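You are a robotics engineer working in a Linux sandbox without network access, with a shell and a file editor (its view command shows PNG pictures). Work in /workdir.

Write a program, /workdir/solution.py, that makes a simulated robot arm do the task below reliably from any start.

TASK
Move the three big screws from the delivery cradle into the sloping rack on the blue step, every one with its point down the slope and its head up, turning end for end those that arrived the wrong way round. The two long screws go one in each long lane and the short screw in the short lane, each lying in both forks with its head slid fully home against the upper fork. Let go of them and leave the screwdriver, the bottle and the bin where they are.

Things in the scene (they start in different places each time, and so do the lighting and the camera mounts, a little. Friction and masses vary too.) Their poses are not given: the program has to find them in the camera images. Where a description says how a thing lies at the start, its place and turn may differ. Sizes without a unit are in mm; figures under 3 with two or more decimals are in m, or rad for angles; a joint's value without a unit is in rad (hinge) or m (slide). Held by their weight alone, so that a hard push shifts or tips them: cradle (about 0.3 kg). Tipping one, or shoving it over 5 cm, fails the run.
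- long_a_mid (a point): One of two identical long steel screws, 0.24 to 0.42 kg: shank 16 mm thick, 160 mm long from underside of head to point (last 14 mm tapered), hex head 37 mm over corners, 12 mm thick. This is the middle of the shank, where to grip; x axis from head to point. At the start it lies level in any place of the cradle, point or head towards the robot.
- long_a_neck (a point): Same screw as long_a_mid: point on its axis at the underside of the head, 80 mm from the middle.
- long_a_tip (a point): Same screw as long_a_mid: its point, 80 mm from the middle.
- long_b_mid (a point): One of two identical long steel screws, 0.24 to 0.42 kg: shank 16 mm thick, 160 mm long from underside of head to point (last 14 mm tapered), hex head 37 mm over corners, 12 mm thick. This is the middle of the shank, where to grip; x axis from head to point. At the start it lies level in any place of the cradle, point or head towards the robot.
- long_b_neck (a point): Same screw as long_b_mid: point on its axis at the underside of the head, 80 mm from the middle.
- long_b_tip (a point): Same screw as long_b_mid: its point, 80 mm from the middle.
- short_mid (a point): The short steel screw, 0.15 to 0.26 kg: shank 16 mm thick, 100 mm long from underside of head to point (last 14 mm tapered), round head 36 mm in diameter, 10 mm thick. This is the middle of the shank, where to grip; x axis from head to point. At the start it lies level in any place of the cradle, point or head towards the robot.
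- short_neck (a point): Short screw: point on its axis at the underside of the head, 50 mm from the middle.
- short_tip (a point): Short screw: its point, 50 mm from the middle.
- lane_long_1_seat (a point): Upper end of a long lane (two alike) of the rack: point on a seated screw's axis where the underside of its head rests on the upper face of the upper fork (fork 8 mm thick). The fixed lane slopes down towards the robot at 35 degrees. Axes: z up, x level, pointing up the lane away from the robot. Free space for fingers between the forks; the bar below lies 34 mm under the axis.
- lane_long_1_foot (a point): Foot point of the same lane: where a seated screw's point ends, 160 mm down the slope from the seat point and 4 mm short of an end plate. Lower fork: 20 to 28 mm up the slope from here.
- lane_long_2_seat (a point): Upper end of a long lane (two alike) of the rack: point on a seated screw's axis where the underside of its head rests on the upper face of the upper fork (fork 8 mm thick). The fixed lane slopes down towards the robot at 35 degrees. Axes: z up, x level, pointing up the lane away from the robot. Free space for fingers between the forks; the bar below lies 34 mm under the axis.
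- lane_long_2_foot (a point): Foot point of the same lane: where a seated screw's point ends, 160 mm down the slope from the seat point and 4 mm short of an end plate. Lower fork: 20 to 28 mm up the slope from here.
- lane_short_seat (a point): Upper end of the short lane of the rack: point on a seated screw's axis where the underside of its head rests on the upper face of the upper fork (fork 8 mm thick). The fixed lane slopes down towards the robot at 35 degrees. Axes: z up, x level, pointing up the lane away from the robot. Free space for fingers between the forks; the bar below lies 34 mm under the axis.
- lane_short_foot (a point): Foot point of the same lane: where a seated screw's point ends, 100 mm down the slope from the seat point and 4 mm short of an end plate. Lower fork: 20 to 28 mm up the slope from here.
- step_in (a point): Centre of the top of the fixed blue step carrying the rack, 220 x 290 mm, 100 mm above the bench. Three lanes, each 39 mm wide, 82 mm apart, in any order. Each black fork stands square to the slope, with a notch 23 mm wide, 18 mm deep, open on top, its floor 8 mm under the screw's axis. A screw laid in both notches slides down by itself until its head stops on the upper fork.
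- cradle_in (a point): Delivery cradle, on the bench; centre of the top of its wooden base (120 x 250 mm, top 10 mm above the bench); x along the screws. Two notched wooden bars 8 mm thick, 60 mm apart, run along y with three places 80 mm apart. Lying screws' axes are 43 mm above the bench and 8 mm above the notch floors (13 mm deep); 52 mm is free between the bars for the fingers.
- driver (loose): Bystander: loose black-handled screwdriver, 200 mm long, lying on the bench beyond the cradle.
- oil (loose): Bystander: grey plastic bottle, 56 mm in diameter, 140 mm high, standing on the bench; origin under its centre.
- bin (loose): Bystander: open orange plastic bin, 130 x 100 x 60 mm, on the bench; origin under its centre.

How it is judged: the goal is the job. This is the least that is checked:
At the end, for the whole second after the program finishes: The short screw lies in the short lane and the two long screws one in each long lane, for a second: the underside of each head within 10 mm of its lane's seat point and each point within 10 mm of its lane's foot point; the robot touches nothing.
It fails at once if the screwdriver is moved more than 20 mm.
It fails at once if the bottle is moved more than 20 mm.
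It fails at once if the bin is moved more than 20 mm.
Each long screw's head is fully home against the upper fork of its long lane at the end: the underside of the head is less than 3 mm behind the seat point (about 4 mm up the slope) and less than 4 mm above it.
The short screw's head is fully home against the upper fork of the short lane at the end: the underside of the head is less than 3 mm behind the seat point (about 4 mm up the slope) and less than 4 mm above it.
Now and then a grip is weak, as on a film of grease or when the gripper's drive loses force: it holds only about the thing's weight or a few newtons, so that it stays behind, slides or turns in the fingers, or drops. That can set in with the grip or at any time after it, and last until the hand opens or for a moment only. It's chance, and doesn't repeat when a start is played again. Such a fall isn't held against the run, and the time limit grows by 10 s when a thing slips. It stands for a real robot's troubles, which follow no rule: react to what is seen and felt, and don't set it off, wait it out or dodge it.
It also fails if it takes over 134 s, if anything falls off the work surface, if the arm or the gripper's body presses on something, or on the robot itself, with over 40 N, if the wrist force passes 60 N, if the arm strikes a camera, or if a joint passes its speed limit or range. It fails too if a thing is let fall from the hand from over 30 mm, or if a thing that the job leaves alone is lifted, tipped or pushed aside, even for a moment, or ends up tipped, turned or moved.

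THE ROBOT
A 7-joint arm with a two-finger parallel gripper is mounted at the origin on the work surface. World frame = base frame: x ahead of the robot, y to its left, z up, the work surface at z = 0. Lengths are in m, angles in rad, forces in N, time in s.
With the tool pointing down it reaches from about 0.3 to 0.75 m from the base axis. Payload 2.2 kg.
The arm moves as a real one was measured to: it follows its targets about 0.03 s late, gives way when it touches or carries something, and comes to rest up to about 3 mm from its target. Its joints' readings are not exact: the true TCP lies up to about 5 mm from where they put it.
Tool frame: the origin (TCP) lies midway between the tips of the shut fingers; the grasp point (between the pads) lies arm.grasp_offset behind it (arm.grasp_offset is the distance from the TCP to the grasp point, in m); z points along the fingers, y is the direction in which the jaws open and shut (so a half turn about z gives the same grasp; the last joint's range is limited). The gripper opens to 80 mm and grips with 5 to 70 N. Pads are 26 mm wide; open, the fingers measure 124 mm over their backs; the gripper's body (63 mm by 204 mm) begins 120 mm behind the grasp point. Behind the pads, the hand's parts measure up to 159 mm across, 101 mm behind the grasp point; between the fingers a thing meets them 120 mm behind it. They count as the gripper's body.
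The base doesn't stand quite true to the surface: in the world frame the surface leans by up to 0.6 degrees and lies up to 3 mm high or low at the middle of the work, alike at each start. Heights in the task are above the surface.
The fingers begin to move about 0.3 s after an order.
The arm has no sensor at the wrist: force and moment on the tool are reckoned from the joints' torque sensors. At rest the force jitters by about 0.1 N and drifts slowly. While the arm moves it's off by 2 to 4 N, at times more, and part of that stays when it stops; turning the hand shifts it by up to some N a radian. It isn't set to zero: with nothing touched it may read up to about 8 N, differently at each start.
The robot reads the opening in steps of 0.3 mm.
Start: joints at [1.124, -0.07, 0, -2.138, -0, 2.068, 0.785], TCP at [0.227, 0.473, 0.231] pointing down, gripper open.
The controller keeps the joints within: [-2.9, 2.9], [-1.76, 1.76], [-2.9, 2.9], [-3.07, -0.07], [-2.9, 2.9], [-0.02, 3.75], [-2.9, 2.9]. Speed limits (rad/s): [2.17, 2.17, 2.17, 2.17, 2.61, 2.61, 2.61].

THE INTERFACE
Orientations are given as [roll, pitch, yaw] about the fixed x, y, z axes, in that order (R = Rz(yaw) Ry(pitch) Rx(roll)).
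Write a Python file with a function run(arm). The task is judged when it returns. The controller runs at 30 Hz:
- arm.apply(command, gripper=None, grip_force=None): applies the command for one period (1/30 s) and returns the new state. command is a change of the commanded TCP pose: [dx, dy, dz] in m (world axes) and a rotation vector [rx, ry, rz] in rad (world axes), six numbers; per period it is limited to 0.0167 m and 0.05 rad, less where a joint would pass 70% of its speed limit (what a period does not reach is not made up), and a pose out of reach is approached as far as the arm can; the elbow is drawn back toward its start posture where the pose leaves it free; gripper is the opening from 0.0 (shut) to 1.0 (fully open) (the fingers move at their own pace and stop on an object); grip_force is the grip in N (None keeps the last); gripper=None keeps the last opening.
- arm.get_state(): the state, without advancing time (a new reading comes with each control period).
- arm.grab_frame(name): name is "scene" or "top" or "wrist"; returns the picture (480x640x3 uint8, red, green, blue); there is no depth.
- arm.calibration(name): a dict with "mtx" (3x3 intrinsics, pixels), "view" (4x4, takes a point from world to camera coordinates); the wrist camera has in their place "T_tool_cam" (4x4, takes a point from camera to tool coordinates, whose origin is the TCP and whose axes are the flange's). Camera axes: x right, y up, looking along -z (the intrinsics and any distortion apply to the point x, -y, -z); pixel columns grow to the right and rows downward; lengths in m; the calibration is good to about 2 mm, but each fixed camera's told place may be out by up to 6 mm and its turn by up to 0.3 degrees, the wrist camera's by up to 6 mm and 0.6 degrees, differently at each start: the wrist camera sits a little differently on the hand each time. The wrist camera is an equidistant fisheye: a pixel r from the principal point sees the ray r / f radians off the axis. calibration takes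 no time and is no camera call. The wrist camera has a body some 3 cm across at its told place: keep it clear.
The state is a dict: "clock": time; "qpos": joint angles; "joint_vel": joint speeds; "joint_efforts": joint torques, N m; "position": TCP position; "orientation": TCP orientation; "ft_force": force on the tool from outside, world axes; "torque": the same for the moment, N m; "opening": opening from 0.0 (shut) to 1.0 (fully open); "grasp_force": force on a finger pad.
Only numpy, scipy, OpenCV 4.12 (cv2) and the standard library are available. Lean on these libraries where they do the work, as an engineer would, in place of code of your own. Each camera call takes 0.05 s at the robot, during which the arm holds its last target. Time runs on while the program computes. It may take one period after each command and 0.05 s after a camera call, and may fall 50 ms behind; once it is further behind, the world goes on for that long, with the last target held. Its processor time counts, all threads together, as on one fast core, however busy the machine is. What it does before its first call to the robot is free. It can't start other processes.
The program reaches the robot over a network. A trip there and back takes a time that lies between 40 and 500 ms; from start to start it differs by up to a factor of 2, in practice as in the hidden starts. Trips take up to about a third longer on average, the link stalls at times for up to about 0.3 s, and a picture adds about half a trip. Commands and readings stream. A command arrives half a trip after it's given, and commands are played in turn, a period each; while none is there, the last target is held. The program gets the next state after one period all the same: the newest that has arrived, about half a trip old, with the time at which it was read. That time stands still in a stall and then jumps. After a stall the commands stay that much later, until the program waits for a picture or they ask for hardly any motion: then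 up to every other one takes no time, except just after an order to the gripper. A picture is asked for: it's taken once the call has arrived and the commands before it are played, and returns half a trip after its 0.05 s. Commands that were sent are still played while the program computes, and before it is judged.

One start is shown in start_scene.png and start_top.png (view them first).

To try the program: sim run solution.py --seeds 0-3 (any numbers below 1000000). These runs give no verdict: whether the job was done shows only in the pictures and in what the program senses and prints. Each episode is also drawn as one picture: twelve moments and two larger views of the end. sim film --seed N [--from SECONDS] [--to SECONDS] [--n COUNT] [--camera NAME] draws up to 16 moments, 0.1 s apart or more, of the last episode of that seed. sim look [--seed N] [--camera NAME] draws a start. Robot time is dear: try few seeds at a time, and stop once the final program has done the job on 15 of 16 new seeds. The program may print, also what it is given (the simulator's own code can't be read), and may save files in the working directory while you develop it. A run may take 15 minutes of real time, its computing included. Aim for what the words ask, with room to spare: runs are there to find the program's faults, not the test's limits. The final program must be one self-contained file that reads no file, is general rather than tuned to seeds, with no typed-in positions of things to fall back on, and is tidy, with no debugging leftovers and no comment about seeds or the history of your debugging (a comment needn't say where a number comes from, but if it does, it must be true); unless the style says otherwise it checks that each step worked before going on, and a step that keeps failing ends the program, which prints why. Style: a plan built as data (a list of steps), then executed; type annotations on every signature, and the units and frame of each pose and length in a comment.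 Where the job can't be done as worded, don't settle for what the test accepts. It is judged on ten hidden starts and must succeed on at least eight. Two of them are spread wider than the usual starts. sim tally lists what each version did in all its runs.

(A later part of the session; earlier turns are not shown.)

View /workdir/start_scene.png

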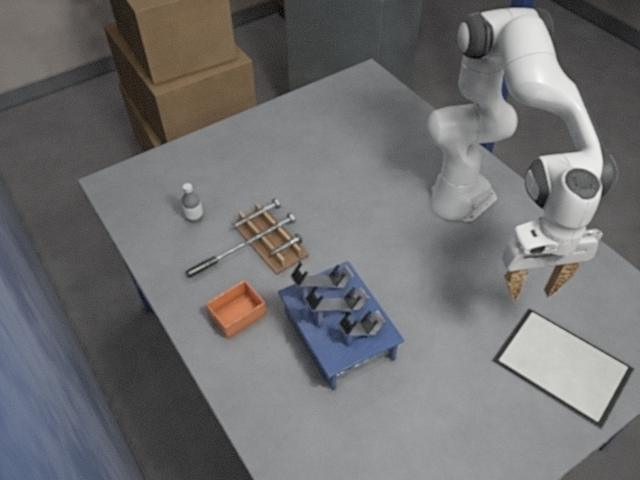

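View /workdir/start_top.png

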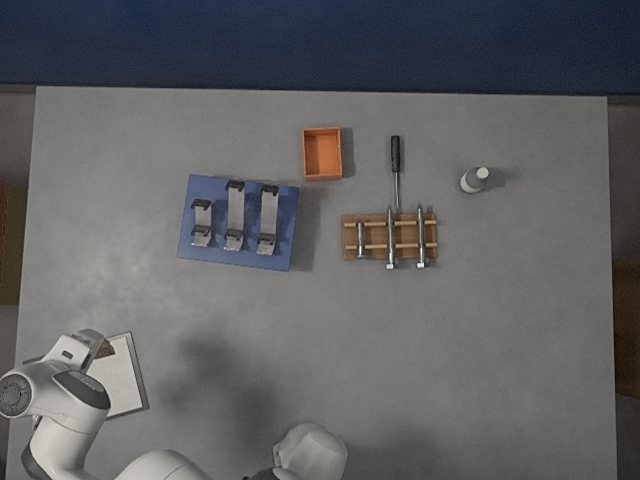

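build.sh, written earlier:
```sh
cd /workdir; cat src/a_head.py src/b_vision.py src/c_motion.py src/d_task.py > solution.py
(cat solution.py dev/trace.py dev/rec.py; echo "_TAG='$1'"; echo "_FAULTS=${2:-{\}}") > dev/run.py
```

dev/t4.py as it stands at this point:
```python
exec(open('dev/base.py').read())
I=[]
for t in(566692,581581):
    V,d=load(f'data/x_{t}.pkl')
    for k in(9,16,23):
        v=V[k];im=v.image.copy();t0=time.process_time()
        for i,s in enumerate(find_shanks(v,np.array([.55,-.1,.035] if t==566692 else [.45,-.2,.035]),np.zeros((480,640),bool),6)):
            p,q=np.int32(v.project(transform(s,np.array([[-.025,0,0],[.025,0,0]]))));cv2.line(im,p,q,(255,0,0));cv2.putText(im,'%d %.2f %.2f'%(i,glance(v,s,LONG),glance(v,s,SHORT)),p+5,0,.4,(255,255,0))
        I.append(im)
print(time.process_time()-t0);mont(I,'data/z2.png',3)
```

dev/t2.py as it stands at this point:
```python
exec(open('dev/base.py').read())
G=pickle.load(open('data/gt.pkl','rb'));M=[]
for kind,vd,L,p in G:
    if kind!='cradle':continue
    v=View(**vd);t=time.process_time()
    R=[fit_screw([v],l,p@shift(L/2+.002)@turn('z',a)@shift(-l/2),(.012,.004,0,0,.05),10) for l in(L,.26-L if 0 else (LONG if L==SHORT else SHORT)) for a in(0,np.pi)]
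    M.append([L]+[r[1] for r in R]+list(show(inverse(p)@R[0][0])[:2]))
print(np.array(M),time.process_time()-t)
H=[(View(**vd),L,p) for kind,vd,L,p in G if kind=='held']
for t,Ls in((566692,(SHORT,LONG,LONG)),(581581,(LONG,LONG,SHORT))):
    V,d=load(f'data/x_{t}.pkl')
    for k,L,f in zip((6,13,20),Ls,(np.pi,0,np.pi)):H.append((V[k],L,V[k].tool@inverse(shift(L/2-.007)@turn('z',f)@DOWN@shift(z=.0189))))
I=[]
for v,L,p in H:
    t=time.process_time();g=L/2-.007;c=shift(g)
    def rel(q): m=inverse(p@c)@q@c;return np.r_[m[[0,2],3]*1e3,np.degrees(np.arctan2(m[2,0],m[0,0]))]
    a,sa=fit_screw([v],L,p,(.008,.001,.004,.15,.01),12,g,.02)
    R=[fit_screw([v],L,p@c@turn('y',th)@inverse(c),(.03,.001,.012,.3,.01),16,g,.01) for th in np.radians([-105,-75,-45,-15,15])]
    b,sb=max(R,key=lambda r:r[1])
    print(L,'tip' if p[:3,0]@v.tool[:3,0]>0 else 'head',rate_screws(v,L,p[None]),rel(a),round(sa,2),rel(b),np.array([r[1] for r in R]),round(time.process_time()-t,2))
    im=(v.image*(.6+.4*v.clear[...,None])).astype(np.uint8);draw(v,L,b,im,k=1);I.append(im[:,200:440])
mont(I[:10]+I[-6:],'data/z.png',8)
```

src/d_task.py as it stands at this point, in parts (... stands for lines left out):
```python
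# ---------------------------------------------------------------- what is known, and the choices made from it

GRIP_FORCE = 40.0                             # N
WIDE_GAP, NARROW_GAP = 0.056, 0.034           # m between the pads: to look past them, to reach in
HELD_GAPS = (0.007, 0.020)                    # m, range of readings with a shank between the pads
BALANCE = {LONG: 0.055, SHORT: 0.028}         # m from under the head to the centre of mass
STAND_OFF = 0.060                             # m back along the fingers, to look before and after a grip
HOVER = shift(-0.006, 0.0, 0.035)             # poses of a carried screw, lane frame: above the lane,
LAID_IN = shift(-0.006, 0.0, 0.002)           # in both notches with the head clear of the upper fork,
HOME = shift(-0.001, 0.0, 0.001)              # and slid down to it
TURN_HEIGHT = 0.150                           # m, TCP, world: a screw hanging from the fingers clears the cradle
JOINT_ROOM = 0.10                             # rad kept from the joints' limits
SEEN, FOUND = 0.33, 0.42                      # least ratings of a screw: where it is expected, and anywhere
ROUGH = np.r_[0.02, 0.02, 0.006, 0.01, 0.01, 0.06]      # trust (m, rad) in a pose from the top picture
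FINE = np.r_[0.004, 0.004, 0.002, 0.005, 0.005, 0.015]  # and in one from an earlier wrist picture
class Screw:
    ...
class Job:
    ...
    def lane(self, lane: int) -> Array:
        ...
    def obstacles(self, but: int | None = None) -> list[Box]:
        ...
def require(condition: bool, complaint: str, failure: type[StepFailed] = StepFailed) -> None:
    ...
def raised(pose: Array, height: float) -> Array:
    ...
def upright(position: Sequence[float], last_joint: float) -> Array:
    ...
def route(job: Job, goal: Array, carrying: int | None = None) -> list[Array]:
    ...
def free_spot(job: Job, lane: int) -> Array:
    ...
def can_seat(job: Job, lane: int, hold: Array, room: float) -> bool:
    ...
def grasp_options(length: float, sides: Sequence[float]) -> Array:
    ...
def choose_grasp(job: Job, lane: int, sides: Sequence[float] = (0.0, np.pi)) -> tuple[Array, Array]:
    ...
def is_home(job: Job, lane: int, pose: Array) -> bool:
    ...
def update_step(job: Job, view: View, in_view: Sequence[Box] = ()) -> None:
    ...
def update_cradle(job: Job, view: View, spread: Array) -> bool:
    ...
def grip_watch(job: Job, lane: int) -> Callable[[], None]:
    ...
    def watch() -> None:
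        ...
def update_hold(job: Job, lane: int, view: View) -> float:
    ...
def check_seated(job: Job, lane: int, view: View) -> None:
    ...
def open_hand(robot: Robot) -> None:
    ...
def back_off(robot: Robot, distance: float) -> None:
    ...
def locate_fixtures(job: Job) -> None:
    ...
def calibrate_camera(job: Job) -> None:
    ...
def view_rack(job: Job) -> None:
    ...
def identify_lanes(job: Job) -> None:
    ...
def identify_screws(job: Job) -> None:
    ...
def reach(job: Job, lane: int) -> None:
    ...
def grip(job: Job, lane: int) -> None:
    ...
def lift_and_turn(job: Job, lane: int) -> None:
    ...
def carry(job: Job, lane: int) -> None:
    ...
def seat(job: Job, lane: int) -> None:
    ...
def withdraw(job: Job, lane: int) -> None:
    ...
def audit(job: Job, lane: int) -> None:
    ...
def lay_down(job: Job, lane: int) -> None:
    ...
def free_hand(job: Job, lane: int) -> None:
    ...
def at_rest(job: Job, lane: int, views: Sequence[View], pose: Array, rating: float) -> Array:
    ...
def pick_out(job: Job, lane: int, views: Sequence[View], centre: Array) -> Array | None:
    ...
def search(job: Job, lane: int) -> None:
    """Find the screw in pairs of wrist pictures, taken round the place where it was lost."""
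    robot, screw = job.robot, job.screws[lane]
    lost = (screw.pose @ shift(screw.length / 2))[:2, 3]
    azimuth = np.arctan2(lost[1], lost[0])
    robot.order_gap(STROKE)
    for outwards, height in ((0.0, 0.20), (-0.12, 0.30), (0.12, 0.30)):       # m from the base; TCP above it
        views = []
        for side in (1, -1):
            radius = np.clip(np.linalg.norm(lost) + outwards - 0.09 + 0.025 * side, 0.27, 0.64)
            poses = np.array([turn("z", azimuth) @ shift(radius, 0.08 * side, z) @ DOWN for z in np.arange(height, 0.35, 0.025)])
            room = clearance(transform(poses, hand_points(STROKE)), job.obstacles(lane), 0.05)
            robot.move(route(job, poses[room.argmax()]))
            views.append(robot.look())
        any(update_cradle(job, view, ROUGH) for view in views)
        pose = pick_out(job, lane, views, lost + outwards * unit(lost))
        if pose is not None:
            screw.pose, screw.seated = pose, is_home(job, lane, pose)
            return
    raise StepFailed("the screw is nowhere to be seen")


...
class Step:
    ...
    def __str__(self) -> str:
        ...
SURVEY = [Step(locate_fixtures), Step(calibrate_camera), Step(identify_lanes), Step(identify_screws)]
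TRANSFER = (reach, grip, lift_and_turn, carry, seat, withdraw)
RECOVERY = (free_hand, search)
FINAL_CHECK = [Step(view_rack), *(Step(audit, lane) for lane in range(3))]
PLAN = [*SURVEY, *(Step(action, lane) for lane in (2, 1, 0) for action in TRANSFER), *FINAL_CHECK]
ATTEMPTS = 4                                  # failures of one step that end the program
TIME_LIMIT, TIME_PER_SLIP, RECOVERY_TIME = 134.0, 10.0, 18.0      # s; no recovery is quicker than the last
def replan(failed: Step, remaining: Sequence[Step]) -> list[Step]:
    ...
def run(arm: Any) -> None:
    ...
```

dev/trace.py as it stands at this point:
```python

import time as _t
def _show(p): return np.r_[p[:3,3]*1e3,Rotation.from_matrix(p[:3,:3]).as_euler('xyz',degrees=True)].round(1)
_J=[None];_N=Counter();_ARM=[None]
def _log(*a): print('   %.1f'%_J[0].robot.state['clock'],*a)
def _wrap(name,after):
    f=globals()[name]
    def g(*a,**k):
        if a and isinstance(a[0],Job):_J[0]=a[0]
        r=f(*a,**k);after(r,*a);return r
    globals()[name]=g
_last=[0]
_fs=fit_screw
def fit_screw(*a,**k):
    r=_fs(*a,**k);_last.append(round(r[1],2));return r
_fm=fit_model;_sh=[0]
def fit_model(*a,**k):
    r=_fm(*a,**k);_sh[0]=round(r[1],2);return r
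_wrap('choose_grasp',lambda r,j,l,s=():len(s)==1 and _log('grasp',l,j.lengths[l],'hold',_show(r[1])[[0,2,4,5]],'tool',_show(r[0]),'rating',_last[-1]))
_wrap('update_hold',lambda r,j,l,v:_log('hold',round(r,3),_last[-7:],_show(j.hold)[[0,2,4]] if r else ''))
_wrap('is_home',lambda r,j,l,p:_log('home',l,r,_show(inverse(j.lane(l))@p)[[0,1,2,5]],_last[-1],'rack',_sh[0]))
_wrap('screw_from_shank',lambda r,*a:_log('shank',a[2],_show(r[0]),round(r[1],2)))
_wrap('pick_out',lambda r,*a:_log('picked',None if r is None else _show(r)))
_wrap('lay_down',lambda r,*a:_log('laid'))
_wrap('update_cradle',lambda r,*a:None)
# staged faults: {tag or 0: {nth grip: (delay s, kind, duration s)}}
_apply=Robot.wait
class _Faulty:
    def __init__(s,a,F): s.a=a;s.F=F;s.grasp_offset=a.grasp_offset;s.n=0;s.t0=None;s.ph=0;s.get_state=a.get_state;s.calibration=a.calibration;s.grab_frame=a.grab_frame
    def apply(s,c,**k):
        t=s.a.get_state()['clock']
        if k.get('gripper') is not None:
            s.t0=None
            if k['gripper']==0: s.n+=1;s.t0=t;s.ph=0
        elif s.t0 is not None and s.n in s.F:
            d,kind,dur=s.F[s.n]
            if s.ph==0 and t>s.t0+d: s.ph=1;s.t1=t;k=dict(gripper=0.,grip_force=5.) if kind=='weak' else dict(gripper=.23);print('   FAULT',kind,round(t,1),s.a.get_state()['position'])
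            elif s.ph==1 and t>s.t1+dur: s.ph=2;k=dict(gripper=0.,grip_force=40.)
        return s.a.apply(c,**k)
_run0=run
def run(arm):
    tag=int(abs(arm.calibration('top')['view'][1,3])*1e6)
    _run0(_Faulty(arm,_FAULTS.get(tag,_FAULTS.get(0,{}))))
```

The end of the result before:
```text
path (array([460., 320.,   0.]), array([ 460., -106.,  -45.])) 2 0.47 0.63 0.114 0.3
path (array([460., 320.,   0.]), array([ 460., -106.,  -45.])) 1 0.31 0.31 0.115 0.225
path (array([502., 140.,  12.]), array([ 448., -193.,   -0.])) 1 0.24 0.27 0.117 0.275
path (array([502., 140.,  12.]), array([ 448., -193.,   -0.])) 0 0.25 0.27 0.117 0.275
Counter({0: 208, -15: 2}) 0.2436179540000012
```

```bash
cd /workdir; bash dev/build.sh v4; sim run dev/run.py --seeds 10-17 > data/v4.txt; grep -v -e drawn -e printed data/v4.txt | grep -v -E "^ +[0-9.]+ (home . True|grasp)" | cut -c1-170; grep -E "home . True" data/v4.txt | awk '{print $(NF-2)}' | sort | head -5;  grep -E " grasp " data/v4.txt | awk '{print $NF}' | sort | head -5
```

```text
seed 10: ran (72.84 s, 5.08 s of it while the program computed)
  peaks (forces smoothed over 0.04 s; joint_speed as a share of its limit): {'wrist_N': 6.68, 'joint_speed': 0.62}
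    tag 547024
       16.9 hold 0.0 [0.73, 0.24, 0.17, 0.25, 0.74, 0.73, 0.54] 
       20.1 hold 0.0 [0.48, 0.3, 0.18, 0.2, 0.47, 0.47, 0.31] 
       37.4 hold 0.0 [0.84, 0.32, 0.29, 0.32, 0.84, 0.84, 0.46] 
       40.6 hold 0.0 [0.72, 0.4, 0.24, 0.28, 0.71, 0.72, 0.41] 
       57.9 hold 0.0 [0.85, 0.26, 0.33, 0.29, 0.86, 0.85, 0.4] 
       61.1 hold 0.0 [0.73, 0.44, 0.25, 0.32, 0.74, 0.73, 0.45] 
    70.9 s: all three screws were seen home in their lanes.
seed 11: ran (95.39 s, 6.63 s of it while the program computed)
  peaks (forces smoothed over 0.04 s; joint_speed as a share of its limit): {'wrist_N': 7.5, 'joint_speed': 0.62}
    tag 567564
       19.9 hold 0.017 [0.67, 0.18, 0.33, 0.52, 0.84, 0.46, 0.23] [71.4 -3.5 11.8]
    19.9 s: lift_and_turn (lane 2) failed: the screw has slipped in the fingers
       24.5 laid
       30.5 shank 0.16 [ 356.8 -140.3   19.6    7.9    5.7  112.1] 0.67
       30.5 picked [ 356.6 -141.2   15.9   -0.     3.5  111.9]
       30.5 home 2 False [341.3 352.  -29.2 -72.2] 0.47 rack 0.87
       39.2 hold 0.0 [0.68, 0.22, 0.26, 0.32, 0.68, 0.7, 0.23] 
       42.6 hold 0.0 [0.7, 0.35, 0.37, 0.31, 0.7, 0.72, 0.39] 
       61.6 hold 0.0 [0.62, 0.13, 0.31, 0.37, 0.59, 0.6, 0.27] 
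       64.8 hold 0.0 [0.67, 0.23, 0.35, 0.43, 0.66, 0.65, 0.3] 
       82.0 hold 0.0 [0.98, 0.19, 0.35, 0.32, 0.95, 0.98, 0.35] 
       85.0 hold 0.0 [0.83, 0.21, 0.46, 0.45, 0.83, 0.8, 0.34] 
    93.6 s: all three screws were seen home in their lanes.
seed 12: ran (75.1 s, 4.87 s of it while the program computed)
  peaks (forces smoothed over 0.04 s; joint_speed as a share of its limit): {'wrist_N': 6.8, 'joint_speed': 0.68}
    tag 569240
       20.4 hold 0.0 [1.05, 0.32, 0.45, 0.43, 1.02, 1.05, 0.26] 
       23.7 hold 0.0 [0.72, 0.26, 0.41, 0.35, 0.72, 0.72, 0.31] 
       40.4 hold 0.0 [0.66, 0.27, 0.2, 0.31, 0.65, 0.66, 0.45] 
       43.5 hold 0.0 [0.49, 0.28, 0.21, 0.22, 0.5, 0.5, 0.31] 
       60.7 hold 0.0 [0.65, 0.28, 0.22, 0.27, 0.67, 0.66, 0.36] 
       63.9 hold 0.0 [0.69, 0.35, 0.3, 0.35, 0.69, 0.67, 0.33] 
    73.3 s: all three screws were seen home in their lanes.
seed 13: ran (72.96 s, 4.83 s of it while the program computed)
  peaks (forces smoothed over 0.04 s; joint_speed as a share of its limit): {'wrist_N': 7.54, 'joint_speed': 0.63}
    tag 573908
       20.0 hold 0.0 [0.92, 0.17, 0.35, 0.43, 0.93, 0.93, 0.24] 
       23.1 hold 0.0 [0.62, 0.24, 0.32, 0.28, 0.62, 0.6, 0.28] 
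       41.3 hold 0.0 [0.76, 0.19, 0.32, 0.43, 0.78, 0.77, 0.21] 
       44.5 hold 0.0 [0.62, 0.22, 0.27, 0.28, 0.61, 0.58, 0.31] 
       60.7 hold 0.0 [0.85, 0.17, 0.34, 0.39, 0.87, 0.86, 0.36] 
       63.5 hold 0.0 [0.4, 0.21, 0.28, 0.18, 0.4, 0.39, 0.26] 
    71.2 s: all three screws were seen home in their lanes.
seed 14: ran (108.9 s, 8.28 s of it while the program computed)
  peaks (forces smoothed over 0.04 s; joint_speed as a share of its limit): {'wrist_N': 7.25, 'joint_speed': 0.64}
    tag 547627
       18.2 hold 0.0 [0.71, 0.23, 0.22, 0.28, 0.71, 0.72, 0.57] 
       21.7 hold 0.0 [0.4, 0.27, 0.19, 0.17, 0.41, 0.41, 0.29] 
       39.6 hold 0.011 [0.65, 0.26, 0.25, 0.32, 0.67, 0.49, 0.33] [-74.3  -8.1   7.5]
    39.6 s: lift_and_turn (lane 1) failed: the screw cannot be seated as it is held
       44.0 laid
       53.1 shank 0.16 [ 604.2  -75.7   18.7   11.9    5.1 -178.4] 0.83
       53.1 picked [ 604.2  -75.8   16.4   -0.     3.5 -178.6]
       53.1 home 1 False [ 229.8  286.5 -107.1  -25.7] 0.23 rack 0.85
    59.8 s: lift_and_turn (lane 1) failed: the screw has left the fingers
       64.8 shank 0.16 [ 605.6  -76.3   15.4   11.7    3.7 -178.7] 0.84
       64.8 picked [ 605.1  -75.5   16.4    0.     3.5 -178.2]
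       64.8 home 1 False [ 229.1  286.5 -107.6  -25.3] 0.24 rack 0.85
       73.2 hold 0.0 [0.68, 0.23, 0.17, 0.19, 0.66, 0.67, 0.33] 
       76.5 hold 0.0 [0.63, 0.24, 0.32, 0.3, 0.68, 0.65, 0.34] 
       95.5 hold 0.0 [0.63, 0.18, 0.35, 0.35, 0.62, 0.6, 0.22] 
       98.7 hold 0.0 [0.52, 0.21, 0.3, 0.25, 0.52, 0.51, 0.3] 
    107.0 s: all three screws were seen home in their lanes.
seed 15: ran (83.54 s, 4.88 s of it while the program computed)
  peaks (forces smoothed over 0.04 s; joint_speed as a share of its limit): {'wrist_N': 8.75, 'joint_speed': 0.59}
    tag 557765
       21.8 hold 0.0 [0.79, 0.25, 0.37, 0.4, 0.77, 0.78, 0.27] 
       25.4 hold 0.0 [0.87, 0.36, 0.34, 0.37, 0.85, 0.87, 0.28] 
       47.4 hold 0.0 [0.9, 0.18, 0.35, 0.39, 0.91, 0.92, 0.26] 
       50.9 hold 0.0 [0.81, 0.32, 0.34, 0.36, 0.76, 0.77, 0.3] 
       67.6 hold 0.0 [0.68, 0.22, 0.15, 0.32, 0.7, 0.7, 0.43] 
       70.9 hold 0.0 [0.55, 0.3, 0.2, 0.24, 0.57, 0.56, 0.31] 
    81.7 s: all three screws were seen home in their lanes.
seed 16: ran (72.2 s, 4.77 s of it while the program computed)
  peaks (forces smoothed over 0.04 s; joint_speed as a share of its limit): {'wrist_N': 7.31, 'joint_speed': 0.56}
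    tag 578144
       16.4 hold 0.0 [0.79, 0.3, 0.21, 0.3, 0.83, 0.81, 0.29] 
       19.8 hold 0.0 [0.57, 0.28, 0.26, 0.32, 0.6, 0.58, 0.27] 
       37.1 hold 0.0 [0.65, 0.23, 0.21, 0.28, 0.66, 0.64, 0.41] 
       40.5 hold 0.0 [0.48, 0.31, 0.25, 0.23, 0.5, 0.48, 0.34] 
       57.3 hold 0.0 [0.6, 0.25, 0.18, 0.21, 0.6, 0.6, 0.35] 
       60.8 hold 0.0 [0.66, 0.37, 0.28, 0.28, 0.67, 0.67, 0.37] 
    70.5 s: all three screws were seen home in their lanes.
seed 17: ran (71.91 s, 4.8 s of it while the program computed)
  peaks (forces smoothed over 0.04 s; joint_speed as a share of its limit): {'wrist_N': 7.09, 'joint_speed': 0.7}
    tag 555191
       18.9 hold 0.0 [1.22, 0.21, 0.51, 0.5, 1.21, 1.21, 0.37] 
       22.3 hold 0.0 [0.59, 0.28, 0.38, 0.32, 0.6, 0.59, 0.34] 
       40.1 hold 0.0 [0.94, 0.13, 0.36, 0.54, 0.93, 0.94, 0.42] 
       43.1 hold 0.0 [0.48, 0.2, 0.29, 0.28, 0.47, 0.49, 0.33] 
       59.0 hold 0.0 [0.83, 0.21, 0.43, 0.46, 0.81, 0.83, 0.34] 
       62.0 hold 0.0 [0.6, 0.27, 0.31, 0.35, 0.58, 0.6, 0.32] 
    70.2 s: all three screws were seen home in their lanes.
8 run
0.55
0.57
0.61
0.63
0.63
0.71
0.73
0.74
0.75
0.76
```

```bash
cd /workdir; sed -n '/seed 11:/,/seed 12/p;/seed 14:/,/seed 15/p' data/v4.txt | grep grasp; python3 - <<'E'
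exec(open('dev/base.py').read())
I=[]
for t,ks,rs in((567564,(4,5,8,9),((12,20),)),(547627,(8,9,12,15),((33,40),(56,60),(68,72)))):
    d=pickle.load(open(f'data/v4_{t}.pkl','rb'));I+=[d['shots'][k][1][:,80:560] for k in ks]
    Z=np.array([[s['clock'],s['position'][2]*1e3,s['ft_force'][2],s['opening']*80,s['grasp_force']] for _,_,s in d['log']])
    for a,b in rs: print(Z[(Z[:,0]>a)&(Z[:,0]<b)][::7].T.round(1))
mont(I,'data/z.png',4)
for f in glob.glob('data/v[124]_*'):
    d=pickle.load(open(f,'rb'));Z=np.array([[s['clock'],s['opening']*80,s['grasp_force']] for _,_,s in d['log']])
    k=(Z[:,1]>7)&(Z[:,1]<15)&(Z[:,2]<30)
    if k.sum()>25:print(f,k.sum())
E
```

View /workdir/data/z.png

```text
       11.9 grasp 2 0.16 hold [ 74.  -18.9   0.  180. ] tool [ 554.5 -198.7   22.5  180.     0.1  135.4] rating 0.94
       34.1 grasp 2 0.16 hold [ 54.   -9.9   0.  180. ] tool [ 334.2  -91.4    2.6 -180.    -3.5  -67.9] rating 0.76
       53.5 grasp 1 0.1 hold [ 46.  -18.9   0.  180. ] tool [ 445.6 -315.5   22.7  180.     0.   135.3] rating 0.81
       74.7 grasp 0 0.16 hold [ 78.  -18.9   0.  180. ] tool [ 500.7 -258.4   22.5  180.     0.4  135.6] rating 1.01
       10.9 grasp 2 0.1 hold [-38.  -18.9   0.    0. ] tool [ 498.5 -420.4   22.6  180.     0.1    5.5] rating 0.79
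       31.9 grasp 1 0.16 hold [-74.  -18.9   0.    0. ] tool [ 485.1 -261.5   23.5  180.     0.1    5.1] rating 0.92
       56.3 grasp 1 0.16 hold [ 54.   -9.9   0.  180. ] tool [549.  -75.6   3.1 180.   -3.5   1.8] rating 0.84
       68.1 grasp 1 0.16 hold [ 54.   -9.9   0.  180. ] tool [547.5 -76.    2.9 180.   -3.5   1.8] rating 0.85
       87.7 grasp 0 0.16 hold [ 78.  -18.9   0.  180. ] tool [ 493.1 -346.5   23.8 -168.     0.5 -174.7] rating 1.1
[[ 12.2  12.4  12.6  12.8  13.1  13.3  13.5  13.8  14.   14.2  14.4  14.7  14.9  15.1  15.4  15.6  15.8  16.1  16.3  16.6  16.8  17.   17.3  17.5  17.7  18.   18.2
   18.4  18.5  18.8  19.1]
 [ 83.2  83.2  83.2  81.7  65.   51.5  37.7  22.7  22.3  22.3  22.3  22.3  22.3  30.3  90.5 101.2 151.1 146.6 148.8 149.4 148.9 149.2 148.6 148.  147.7 147.8 147.8
  147.8 147.8 147.8 147.8]
 [ -1.6  -1.5  -1.7  -0.6   0.    0.6  -0.   -2.4  -1.9  -1.7  -1.1  -1.1  -1.   -8.4   0.3  -7.6  -1.   -4.7  -3.3  -5.1  -4.1  -3.4  -5.5  -4.8  -3.8  -4.2  -4.2
   -3.5  -4.3  -2.9  -4.3]
 [ 55.9  55.9  55.9  54.9  34.7  34.   34.   34.   34.   34.   14.3  12.5  12.5  12.5  12.5  11.2  10.5  10.5  10.5  10.5  10.5  10.5  10.5  10.5  10.5  10.5  10.5
   10.5  10.5  10.5  10.5]
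 [  0.    0.    0.    0.    0.    0.    0.    0.    0.    0.    4.7  40.   40.   40.   40.   31.5  40.   40.   40.   40.   40.   40.   40.   40.   40.   40.   40.
   40.   40.   40.   40. ]]
[[ 33.   33.2  33.5  33.7  34.   34.2  34.4  34.6  34.9  35.1  35.3  35.6  35.8  36.1  36.3  36.5  36.8  37.   37.2  37.5  37.7  37.9  38.2  38.3  38.6]
 [ 78.7  67.2  50.   34.   24.5  24.4  24.3  24.2  24.1  24.1  24.3  46.6  96.2 149.1 148.3 148.6 148.3 149.2 148.8 148.9 148.8 148.9 149.  149.  149.1]
 [ -1.4  -1.    0.1   1.5   0.3   1.1   1.2   1.    1.6   1.6  -0.5  -8.2  -4.6  -2.   -5.1  -5.3  -4.7  -3.8  -4.9  -3.6  -3.2  -4.2  -4.8  -4.1  -3.4]
 [ 49.   34.5  34.   34.   34.   34.   29.4  13.5  10.5  10.5  10.5  10.5  10.5  10.5  10.5  10.5  10.5  10.5  10.5  10.5  10.5  10.5  10.5  10.5  10.5]
 [  0.    0.    0.    0.    0.    0.    0.   11.7  40.   40.   40.   40.   40.   40.   40.   40.   40.   40.   40.   40.   40.   40.   40.   40.   40. ]]
[[56.3 56.7 56.9 57.2 57.4 57.6 57.9 58.1 58.4 58.6 58.8 59.1 59.3 59.5 59.8 59.9]
 [63.2 63.2 63.2 63.  55.7 40.5 21.7  5.2  3.1  3.2  3.2  3.1  3.2  3.2 23.6 56.8]
 [-0.7 -0.6 -0.6 -0.   1.2  1.8  0.8  0.6  0.4  0.2  0.2 -0.2  0.1 -0.3 -3.5  2.2]
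 [55.9 55.9 55.9 55.9 45.2 34.2 34.  34.  34.  34.  26.3 10.7 11.7 11.7  7.4  0.8]
 [ 0.   0.   0.   0.   0.   0.   0.   0.   0.   0.   0.  34.4 24.4 24.4  0.   0. ]]
[[ 68.1  68.5  68.7  68.9  69.2  69.3  69.6  69.9  70.1  70.3  70.6  70.8  71.   71.2  71.5  71.7  72. ]
 [ 63.   63.1  63.1  63.   54.5  41.8  30.5  10.7   3.4   3.3   3.3   3.3   3.3   3.3  10.   62.1 108.1]
 [ -1.7  -0.6  -0.7  -0.1   0.2   0.5   2.5  -0.2   1.    0.9   1.    0.5   0.5   0.4  -8.8  -3.4  -6. ]
 [ 55.9  55.9  55.9  55.9  43.7  34.5  34.   34.   34.   34.   27.8  10.5  10.5  10.5  10.5  10.5  10.5]
 [  0.    0.    0.    0.    0.    0.    0.    0.    0.    0.    0.   40.   40.   40.   40.   40.   40. ]]
data/v4_547627.pkl 37
```

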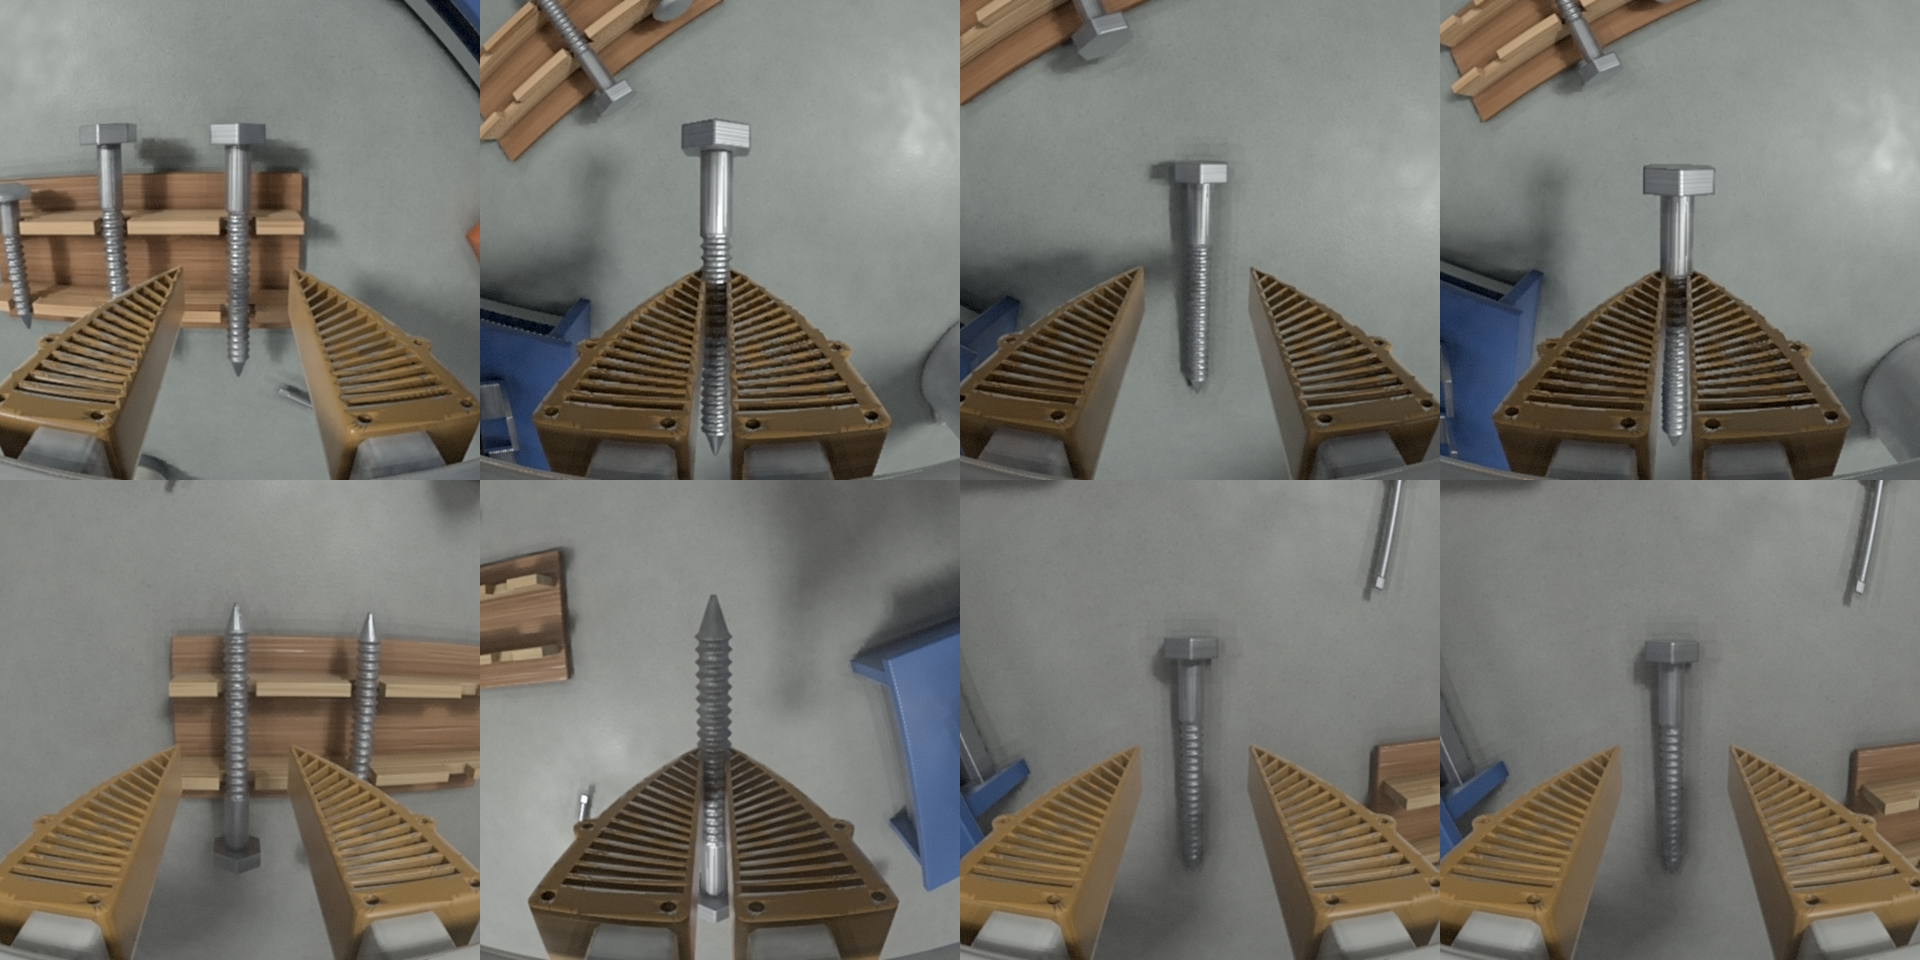

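```bash
cd /workdir; python3 - <<'E'
exec(open('dev/base.py').read())
for f in sorted(glob.glob('data/v[234]_*')):
    d=pickle.load(open(f,'rb'));Z=np.array([[s['clock'],s['opening']*80,s['grasp_force'],s['position'][2]*1e3] for _,_,s in d['log']])
    k=np.where((Z[:,1]>7)&(Z[:,1]<15))[0];o=[]
    for seg in np.split(k,np.where(np.diff(k)>1)[0]+1):
        if len(seg)>20: z=Z[seg[6:-3]];o.append('z%.1f g%.1f-%.1f F%.0f'%(z[0,3],z[:,1].min(),z[:,1].max(),z[:,2].min()))
    print(f[5:],o)
d=pickle.load(open('data/v4_567564.pkl','rb'));Z=np.array([[s['clock'],s['opening']*80,s['grasp_force'],s['position'][2]*1e3] for _,_,s in d['log']]);print(Z[(Z[:,0]>15.1)&(Z[:,0]<15.9)].T)
d=pickle.load(open('data/v4_547627.pkl','rb'));Z=np.array([[s['clock'],s['opening']*80,s['grasp_force'],s['position'][2]*1e3] for _,_,s in d['log']]);print(Z[(Z[:,0]>58.9)&(Z[:,0]<59.9)].T);print(Z[(Z[:,0]>34.5)&(Z[:,0]<35.1)].T)
E
```

```text
v2_551986.pkl ['z23.3 g12.5-12.5 F40', 'z23.2 g12.5-12.5 F40', 'z22.7 g12.5-12.5 F40']
v2_575227.pkl ['z23.0 g12.5-12.5 F40', 'z23.4 g10.5-12.5 F40', 'z22.7 g10.5-10.5 F40']
v3_562177.pkl ['z23.1 g12.5-14.0 F5', 'z24.0 g12.5-12.5 F40', 'z23.3 g12.5-12.5 F40', 'z134.9 g12.5-12.5 F40', 'z2.4 g12.5-12.5 F40', 'z1.2 g12.5-12.8 F31']
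v3_567557.pkl ['z22.9 g12.5-12.5 F40', 'z5.5 g12.5-12.5 F40', 'z23.5 g12.5-12.5 F40', 'z-0.4 g11.2-12.5 F28', 'z23.8 g10.5-10.5 F40']
v3_573689.pkl ['z23.3 g12.5-12.5 F40', 'z11.7 g12.5-12.5 F40', 'z23.0 g10.5-14.3 F4', 'z1.4 g10.5-10.5 F40', 'z22.5 g10.5-10.5 F40']
v3_576301.pkl ['z22.6 g12.5-12.5 F40', 'z85.6 g12.5-14.0 F6', 'z-1.3 g12.5-12.5 F40', 'z-0.8 g12.5-12.5 F40', 'z22.9 g12.5-12.5 F40', 'z23.1 g12.5-12.5 F40']
v4_547024.pkl ['z22.4 g12.5-12.5 F40', 'z22.9 g12.5-12.5 F40', 'z23.6 g12.5-12.5 F40']
v4_547627.pkl ['z22.1 g12.5-12.5 F40', 'z24.1 g10.5-10.5 F40', 'z3.2 g11.7-11.7 F24', 'z3.3 g10.5-10.5 F40', 'z23.9 g10.5-10.5 F40']
v4_555191.pkl ['z23.3 g12.5-12.5 F40', 'z22.7 g12.5-12.5 F40', 'z23.0 g12.5-12.5 F40']
v4_557765.pkl ['z22.8 g12.5-12.5 F40', 'z22.7 g12.5-12.5 F40', 'z22.8 g12.5-12.5 F40']
v4_567564.pkl ['z22.3 g10.5-12.5 F21', 'z3.4 g10.5-10.5 F40', 'z22.5 g10.5-10.5 F40', 'z22.6 g10.5-10.5 F40']
v4_569240.pkl ['z23.0 g12.5-12.5 F40', 'z23.0 g12.5-12.5 F40', 'z23.1 g12.5-12.5 F40']
v4_573908.pkl ['z23.1 g12.5-12.5 F40', 'z23.6 g12.5-12.5 F40', 'z22.3 g12.5-12.5 F40']
v4_578144.pkl ['z20.8 g12.5-12.5 F40', 'z23.2 g12.5-12.5 F40', 'z22.8 g12.5-12.5 F40']
[[ 15.11  15.11  15.11  15.11  15.11  15.28  15.32  15.35  15.38  15.41  15.44  15.47  15.51  15.54  15.55  15.58  15.62  15.65  15.7   15.73  15.77  15.8   15.81
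   15.81  15.82  15.86  15.89]
 [ 12.51  12.51  12.51  12.51  12.51  12.51  12.51  12.51  12.51  12.51  12.51  12.51  12.51  12.51  12.51  12.51  11.24  12.    10.73  10.73  10.47  10.47  10.47
   10.47  10.47  10.47  10.47]
 [ 40.    40.    40.    40.    40.    40.    40.    40.    40.    40.    40.    40.    40.    40.    40.    40.    31.46  20.88  40.14  40.    40.    40.    40.
   40.    40.    40.    40.  ]
 [ 30.33  30.33  30.33  30.33  30.33  72.29  80.17  86.32  89.79  90.46  89.13  86.75  85.39  86.66  87.5   92.88 101.17 111.32 127.45 136.97 144.65 150.1  151.08
  151.08 152.59 153.94 153.47]]
[[58.97 59.   59.03 59.07 59.11 59.14 59.17 59.21 59.24 59.27 59.3  59.33 59.37 59.4  59.43 59.47 59.5  59.53 59.57 59.6  59.62 59.65 59.68 59.72 59.75 59.78 59.8
  59.8  59.8  59.8  59.83 59.87]
 [10.47 10.47 10.47 10.73 11.49 11.75 11.75 11.75 11.75 11.75 11.75 11.75 11.75 11.75 11.75 11.75 11.75 11.75 11.75 11.75 11.75 11.75 11.75 11.75  7.41  3.83  2.55
   2.55  2.55  2.55  1.28  0.77]
 [40.02 40.   40.   34.41 25.9  24.78 24.51 24.44 24.42 24.42 24.42 24.42 24.42 24.42 24.42 24.42 24.42 24.42 24.42 24.42 24.42 24.42 24.42 24.39  0.    0.    0.
   0.    0.    0.    0.    0.  ]
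 [ 3.14  3.16  3.16  3.14  3.17  3.15  3.15  3.16  3.16  3.15  3.16  3.16  3.17  3.15  3.17  3.17  3.16  3.21  3.37  3.87  4.8   6.47 10.22 15.86 23.58 33.04 38.02
  38.02 38.02 38.02 47.84 56.82]]
[[34.53 34.57 34.6  34.63 34.71 34.74 34.77 34.81 34.87 34.9  34.93 34.97 35.   35.02 35.06 35.09]
 [19.92 16.86 13.54 12.51 12.51 12.51 10.73 10.47 10.47 10.47 10.47 10.47 10.47 10.47 10.47 10.47]
 [ 0.    0.   11.69 39.99 39.99 39.99 40.06 40.   40.   40.   40.   40.   40.   40.   40.   40.  ]
 [24.22 24.2  24.2  24.2  24.18 24.16 24.17 24.15 24.14 24.14 24.13 24.14 24.14 24.14 24.12 24.13]]
```

```bash
cd /workdir; python3 - <<'E'
exec(open('dev/base.py').read())
for f in sorted(glob.glob('data/v[24]_*')):
    d=pickle.load(open(f,'rb'));F=np.array([s['ft_force'] for _,_,s in d['log']]);C=np.array([np.linalg.norm(c) for c,_,_ in d['log']])
    k=np.where(C>0)[0];o=[]
    for seg in np.split(k,np.where(np.diff(k)>1)[0]+1):
        slow=max(np.linalg.norm(d['log'][i][0][:3]) for i in seg)*30<.075
        o.append((slow,np.linalg.norm(F[seg]-F[seg[0]],axis=1).max()))
    print(f,'fast',max(x for s,x in o if not s).round(1),'slow',max(x for s,x in o if s).round(1))
E
python3 - <<'E'
s=open('/workdir/src/d_task.py').read()
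s=s.replace("GRIP_FORCE = 40.0","GRIP_FORCE = 50.0")
s=s.replace("        any(update_cradle(job, view, ROUGH) for view in views)\n","        if not update_cradle(job, views[1], ROUGH):\n            update_cradle(job, views[0], ROUGH)\n")
open('/workdir/src/d_task.py','w').write(s)
E
sed -i 's/grip_force=40\./grip_force=50./' dev/trace.py
bash dev/build.sh v5 "{547024:{1:(9.0,'drop',.3),3:(1.0,'weak',20)},569240:{1:(1.5,'weak',20),3:(8.0,'drop',.3)},578144:{1:(6.5,'weak',20),3:(1.9,'drop',.3)},555191:{1:(10.6,'drop',.3),3:(1.7,'drop',.3)}}"; sim run dev/run.py --seeds 10,12,16,17 | grep -v drawn
```

```text
data/v2_551986.pkl fast 10.1 slow 4.8
data/v2_575227.pkl fast 10.5 slow 4.2
data/v4_547024.pkl fast 11.0 slow 6.1
data/v4_547627.pkl fast 10.4 slow 4.0
data/v4_555191.pkl fast 8.9 slow 8.6
data/v4_557765.pkl fast 10.6 slow 5.8
data/v4_567564.pkl fast 9.8 slow 5.8
data/v4_569240.pkl fast 12.0 slow 4.9
data/v4_573908.pkl fast 10.4 slow 6.5
data/v4_578144.pkl fast 10.7 slow 11.2
seed 10: ran (122.43 s, 11.66 s of it while the program computed)
  peaks (forces smoothed over 0.04 s; joint_speed as a share of its limit): {'wrist_N': 27.81, 'joint_speed': 0.68}
  printed:
    tag 547024
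       10.0 grasp 2 0.1 hold [-46.  -18.9   0.    0. ] tool [ 592.2 -179.7   23.  -180.     0.3   27.5] rating 0.75
       16.9 hold 0.0 [0.71, 0.26, 0.22, 0.25, 0.72, 0.72, 0.55] 
       20.0 hold 0.0 [0.47, 0.31, 0.21, 0.29, 0.47, 0.49, 0.36] 
       FAULT drop 20.7 [0.55 0.34 0.19]
    22.1 s: seat (lane 2) failed: the hand met an obstacle
    22.8 s: free_hand (lane 2) failed: the hand met an obstacle
       28.2 laid
       36.7 shank 0.1 [ 286.5  489.     6.3  -17.3    1.5 -161.9] 0.46
       36.7 shank 0.1 [358.7 278.5  26.5   5.1   9.4 153.1] 0.6
       36.7 shank 0.1 [104.6 433.5   9.7  18.2  19.3  22.1] 0.48
       36.7 shank 0.1 [358.3 277.8  26.5 -11.4   9.6 152.6] 0.59
       36.7 shank 0.1 [103.7 434.1   7.5  36.5  17.7  21.5] 0.48
       36.7 shank 0.1 [277.2 489.4   1.   11.4  -1.2  98.2] 0.36
       36.7 picked [358.8 279.9  16.3   0.1   6.7 153.7]
       36.7 home 2 False [298.6  22.9 -15.2 -41.3] 0.36 rack 0.63
       43.2 grasp 2 0.1 hold [ 34.   -9.9   0.  180. ] tool [ 327.9  294.9    2.2 -180.    -6.7  -25.9] rating 0.9
       48.4 hold 0.0 [0.97, 0.17, 0.45, 0.53, 0.97, 0.97, 0.39] 
       51.1 hold 0.0 [0.48, 0.19, 0.28, 0.28, 0.46, 0.46, 0.16] 
       56.7 home 2 True [-0.4 -0.6 -0.   0.3] 0.85 rack 0.87
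       59.8 grasp 1 0.16 hold [-74.  -18.9   0.    0. ] tool [ 518.8  -36.6   22.9 -180.     0.2   27.5] rating 0.88
       FAULT weak 62.4 [ 0.52 -0.04  0.02]
       66.5 hold 0.053 [0.02, 0.3, 0.3, 0.7, 0.43, 0.09, 0.16] [-58.7  30.1  37.8]
    66.5 s: lift_and_turn (lane 1) failed: the screw has slipped in the fingers
       70.8 laid
       78.8 shank 0.16 [400.2  56.  -22.4   9.9 -16.  145.1] 0.61
       78.8 shank 0.16 [400.3  53.3  20.1   8.9   5.  143.8] 0.78
       78.8 picked [401.6  53.9  15.4   0.    3.5 144.2]
       78.8 home 1 False [363.7 171.5 -14.3 -51.6] 0.38 rack 0.86
       83.0 grasp 1 0.16 hold [ 54.   -9.9   0.  180. ] tool [ 357.    84.1    2.1 -180.    -3.5  -36.1] rating 1.17
       88.1 hold 0.0 [1.15, 0.31, 0.48, 0.41, 1.14, 1.15, 0.4] 
       91.3 hold 0.0 [0.87, 0.34, 0.45, 0.37, 0.86, 0.87, 0.33] 
       97.5 home 1 True [ 0.  0. -0. -0.] 0.83 rack 0.85
       100.7 grasp 0 0.16 hold [-74.  -18.9   0.    0. ] tool [ 556.5 -107.    23.  -180.     0.3   27.3] rating 0.86
       107.7 hold 0.0 [0.83, 0.22, 0.3, 0.25, 0.82, 0.82, 0.39] 
       110.9 hold 0.0 [0.75, 0.45, 0.26, 0.3, 0.75, 0.73, 0.44] 
       116.5 home 0 True [-0.8  0.7  0.  -0.5] 0.77 rack 0.77
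       120.6 home 0 True [ 1.3  3.2  0.  -0.3] 0.68 rack 0.87
       120.6 home 1 True [ 1.2 -0.   0.  -0. ] 0.73 rack 0.88
       120.6 home 2 True [ 0.1  0.5 -0.  -1.2] 0.6 rack 0.88
    120.6 s: all three screws were seen home in their lanes.
seed 12: ran (91.82 s, 11.41 s of it while the program computed)
  peaks (forces smoothed over 0.04 s; joint_speed as a share of its limit): {'wrist_N': 6.82, 'joint_speed': 0.62}
  printed:
    tag 569240
       11.8 grasp 2 0.16 hold [ 70.  -18.9   0.  180. ] tool [ 529.1  -94.7   23.2 -180.     0.3 -166.3] rating 0.84
       FAULT weak 14.9 [ 0.53 -0.1   0.03]
       20.4 hold 0.044 [0.34, 0.19, 0.43, 0.95, 0.9, 0.29, 0.21] [60.2 21.  31.6]
    20.4 s: lift_and_turn (lane 2) failed: the screw has slipped in the fingers
       24.9 laid
       30.8 shank 0.16 [383.   22.4  21.9   7.8   5.8 140. ] 0.88
       30.8 picked [383.5  21.7  15.5  -0.    3.5 139.7]
       30.8 home 2 False [353.9 269.7 -19.9 -55. ] 0.44 rack 0.86
       34.4 grasp 2 0.16 hold [ 54.   -9.9   0.  180. ] tool [ 341.9   56.1    2.2 -180.    -3.5  -40.2] rating 0.95
       39.2 hold 0.0 [0.81, 0.19, 0.33, 0.26, 0.82, 0.81, 0.24] 
       42.6 hold 0.0 [0.63, 0.23, 0.25, 0.21, 0.63, 0.64, 0.3] 
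       48.9 home 2 True [-0.2 -1.  -0.   0.3] 0.92 rack 0.78
       52.5 grasp 1 0.1 hold [-46.  -18.9   0.    0. ] tool [ 568.9 -249.1   23.3  180.    -0.2   13.8] rating 0.79
       59.1 hold 0.0 [0.64, 0.27, 0.2, 0.31, 0.64, 0.63, 0.42] 
       FAULT drop 62.2 [0.53 0.24 0.19]
       62.2 hold 0.0 [0.42, 0.24, 0.15, 0.22, 0.43, 0.42, 0.29] 
    63.5 s: seat (lane 1) failed: the screw has left the fingers
       70.6 shank 0.1 [553.4  73.3  52.   31.3  37.5 -93.1] 0.19
       70.6 shank 0.1 [ 537.9  255.3  161.6   15.5    6.1 -144.7] 0.78
       70.6 picked [ 537.9  255.3  161.6   15.5    6.1 -144.7]
       70.6 home 1 False [ 44.2 -11.2 -16.6  26.9] -0.34 rack 0.54
    70.6 s: reach (lane 1) failed: there is no room for the fingers round the screw
       77.3 shank 0.1 [ 538.2  253.2  163.    18.9    8.  -146.8] 0.71
       77.3 picked [ 538.2  253.2  163.    18.9    8.  -146.8]
       77.3 home 1 False [ 43.6  -9.1 -15.4  24.2] -0.39 rack 0.54
    77.3 s: reach (lane 1) failed: there is no room for the fingers round the screw
       83.1 shank 0.1 [ 538.   255.5  160.    19.2    5.4 -145.2] 0.71
       83.1 picked [ 538.   255.5  160.    19.2    5.4 -145.2]
       83.1 home 1 False [ 45.  -11.4 -18.1  26.6] -0.39 rack 0.54
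    83.1 s: reach (lane 1) failed: there is no room for the fingers round the screw
       88.9 shank 0.1 [ 537.2  256.   160.3   19.1    5.4 -144.8] 0.69
       88.9 picked [ 537.2  256.   160.3   19.1    5.4 -144.8]
       88.9 home 1 False [ 45.4 -12.  -17.3  27. ] -0.39 rack 0.54
    88.9 s: reach (lane 1) failed: there is no room for the fingers round the screw
    Giving up: reach (lane 1) has failed 4 times.
seed 16: ran (109.95 s, 7.95 s of it while the program computed)
  peaks (forces smoothed over 0.04 s; joint_speed as a share of its limit): {'wrist_N': 10.35, 'joint_speed': 0.65}
  printed:
    tag 578144
       9.9 grasp 2 0.16 hold [-74.  -18.9   0.    0. ] tool [515.4 -79.8  20.8 180.   -0.1  23.4] rating 0.93
       16.4 hold 0.0 [0.78, 0.3, 0.21, 0.27, 0.81, 0.8, 0.29] 
       FAULT weak 18.1 [0.36 0.03 0.25]
       19.9 hold 0.049 [0.13, 0.2, 0.26, 0.5, 0.45, 0.16, 0.2] [-45.4  24.3  35.4]
    19.9 s: carry (lane 2) failed: the screw has slipped too far in the fingers
       26.4 laid
       35.6 shank 0.16 [509.7 448.7  11.8   9.5   1.1 179.3] 0.65
       35.6 picked [508.4 447.9  15.5  -0.    3.5 178.7]
       35.6 home 2 False [ 156.6 -185.  -156.5  -16. ] 0.34 rack 0.93
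       38.7 grasp 2 0.16 hold [ 54.   -9.9   0.  180. ] tool [451.3 449.4   2.1 180.   -3.5  -0.7] rating 0.92
       43.8 hold 0.0 [0.79, 0.29, 0.42, 0.44, 0.77, 0.76, 0.35] 
       47.1 hold 0.0 [0.64, 0.28, 0.32, 0.27, 0.63, 0.63, 0.27] 
       52.6 home 2 True [0.3 0.4 0.  0.7] 0.93 rack 0.88
       56.2 grasp 1 0.1 hold [-42.  -18.9   0.    0. ] tool [ 580.7 -232.    23.2  180.    -0.1   23. ] rating 0.85
       FAULT drop 59.6 [ 0.58 -0.23  0.06]
    60.8 s: lift_and_turn (lane 1) failed: the screw has left the fingers
       66.8 shank 0.1 [ 455.1 -236.3   16.4   14.8    7.2 -164.3] 0.64
       66.8 picked [ 455.1 -236.7   16.6   -0.1    6.7 -164.9]
       66.8 home 1 False [258.3 392.  -43.9   3.1] 0.39 rack 0.9
       69.8 grasp 1 0.1 hold [ 34.   -9.9   0.  180. ] tool [ 422.1 -242.6    2.7  180.    -6.7   15. ] rating 0.74
       76.0 hold 0.0 [0.48, 0.17, 0.14, 0.27, 0.48, 0.49, 0.26] 
       79.3 hold 0.0 [0.39, 0.19, 0.26, 0.23, 0.39, 0.38, 0.16] 
       85.0 home 1 True [-0.5  1.8 -0.   0.6] 0.65 rack 0.88
       88.1 grasp 0 0.16 hold [-78.  -18.9   0.    0. ] tool [ 551.8 -156.8   21.8  180.    -0.3   23.1] rating 0.98
       95.4 hold 0.0 [0.54, 0.22, 0.21, 0.22, 0.56, 0.52, 0.36] 
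       98.7 hold 0.0 [0.62, 0.33, 0.27, 0.26, 0.63, 0.64, 0.33] 
       104.0 home 0 True [-0.9 -1.1  0.   0.8] 0.85 rack 0.75
       108.2 home 0 True [ 0.9  0.7  0.  -0.1] 0.68 rack 0.92
       108.2 home 1 True [0.4 1.2 0.  1.5] 0.55 rack 0.93
       108.2 home 2 True [0.4 0.3 0.  0.1] 0.76 rack 0.92
    108.2 s: all three screws were seen home in their lanes.
seed 17: ran (88.08 s, 7.22 s of it while the program computed)
  peaks (forces smoothed over 0.04 s; joint_speed as a share of its limit): {'wrist_N': 9.67, 'joint_speed': 0.7}
  printed:
    tag 555191
       11.5 grasp 2 0.16 hold [ 74.  -18.9   0.  180. ] tool [ 492.3 -266.7   23.3  180.     0.3  126.2] rating 1.11
       18.9 hold 0.0 [1.22, 0.2, 0.52, 0.52, 1.21, 1.21, 0.36] 
       22.3 hold 0.0 [0.58, 0.34, 0.33, 0.35, 0.61, 0.59, 0.32] 
       FAULT drop 23.7 [0.53 0.25 0.2 ]
       28.2 home 2 True [ 0.2  0.8 -0.   0. ] 0.98 rack 0.89
       32.5 grasp 1 0.1 hold [ 42.  -18.9   0.  180. ] tool [ 364.1 -364.6   23.6  180.     0.5  126.2] rating 0.8
       40.2 hold 0.0 [0.96, 0.14, 0.37, 0.55, 0.98, 0.96, 0.43] 
       43.3 hold 0.0 [0.47, 0.21, 0.29, 0.29, 0.48, 0.47, 0.32] 
       48.4 home 1 True [-0.7  0.  -0.  -0.2] 0.84 rack 0.86
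       52.1 grasp 0 0.16 hold [ 70.  -18.9   0.  180. ] tool [ 426.9 -313.9   23.1  180.     0.4  126.4] rating 1.11
       FAULT drop 55.5 [ 0.43 -0.31  0.08]
    56.7 s: lift_and_turn (lane 0) failed: the screw has left the fingers
       63.1 shank 0.16 [ 459.7 -351.4   53.7   22.8    8.6  129.7] 0.44
       63.1 shank 0.16 [ 355.4 -226.7   20.8  -24.9  -15.6  -50.1] 0.62
       63.1 picked [ 355.4 -226.7   20.8  -24.9  -15.6  -50.1]
       63.1 home 0 False [395.4 265.2  15.7 120.8] 0.41 rack 0.91
       68.6 grasp 0 0.16 hold [ 54.  -18.9   0.  180. ] tool [ 391.7 -269.2   16.8  180.    15.6  130.1] rating 0.65
       75.3 hold 0.0 [0.67, 0.22, 0.33, 0.33, 0.69, 0.71, 0.26] 
       78.2 hold 0.0 [0.51, 0.22, 0.3, 0.27, 0.54, 0.54, 0.15] 
       84.3 home 0 True [-0.   0.9 -0.  -1.1] 0.96 rack 0.92
       86.3 home 0 True [ 0.7 -0.1 -0.   0.4] 0.87 rack 0.95
       86.3 home 1 True [ 1.5  0.8 -0.  -0.7] 0.69 rack 0.93
       86.3 home 2 True [-0.2  1.5  0.  -1.4] 0.85 rack 0.93
    86.3 s: all three screws were seen home in their lanes.
4 run
```

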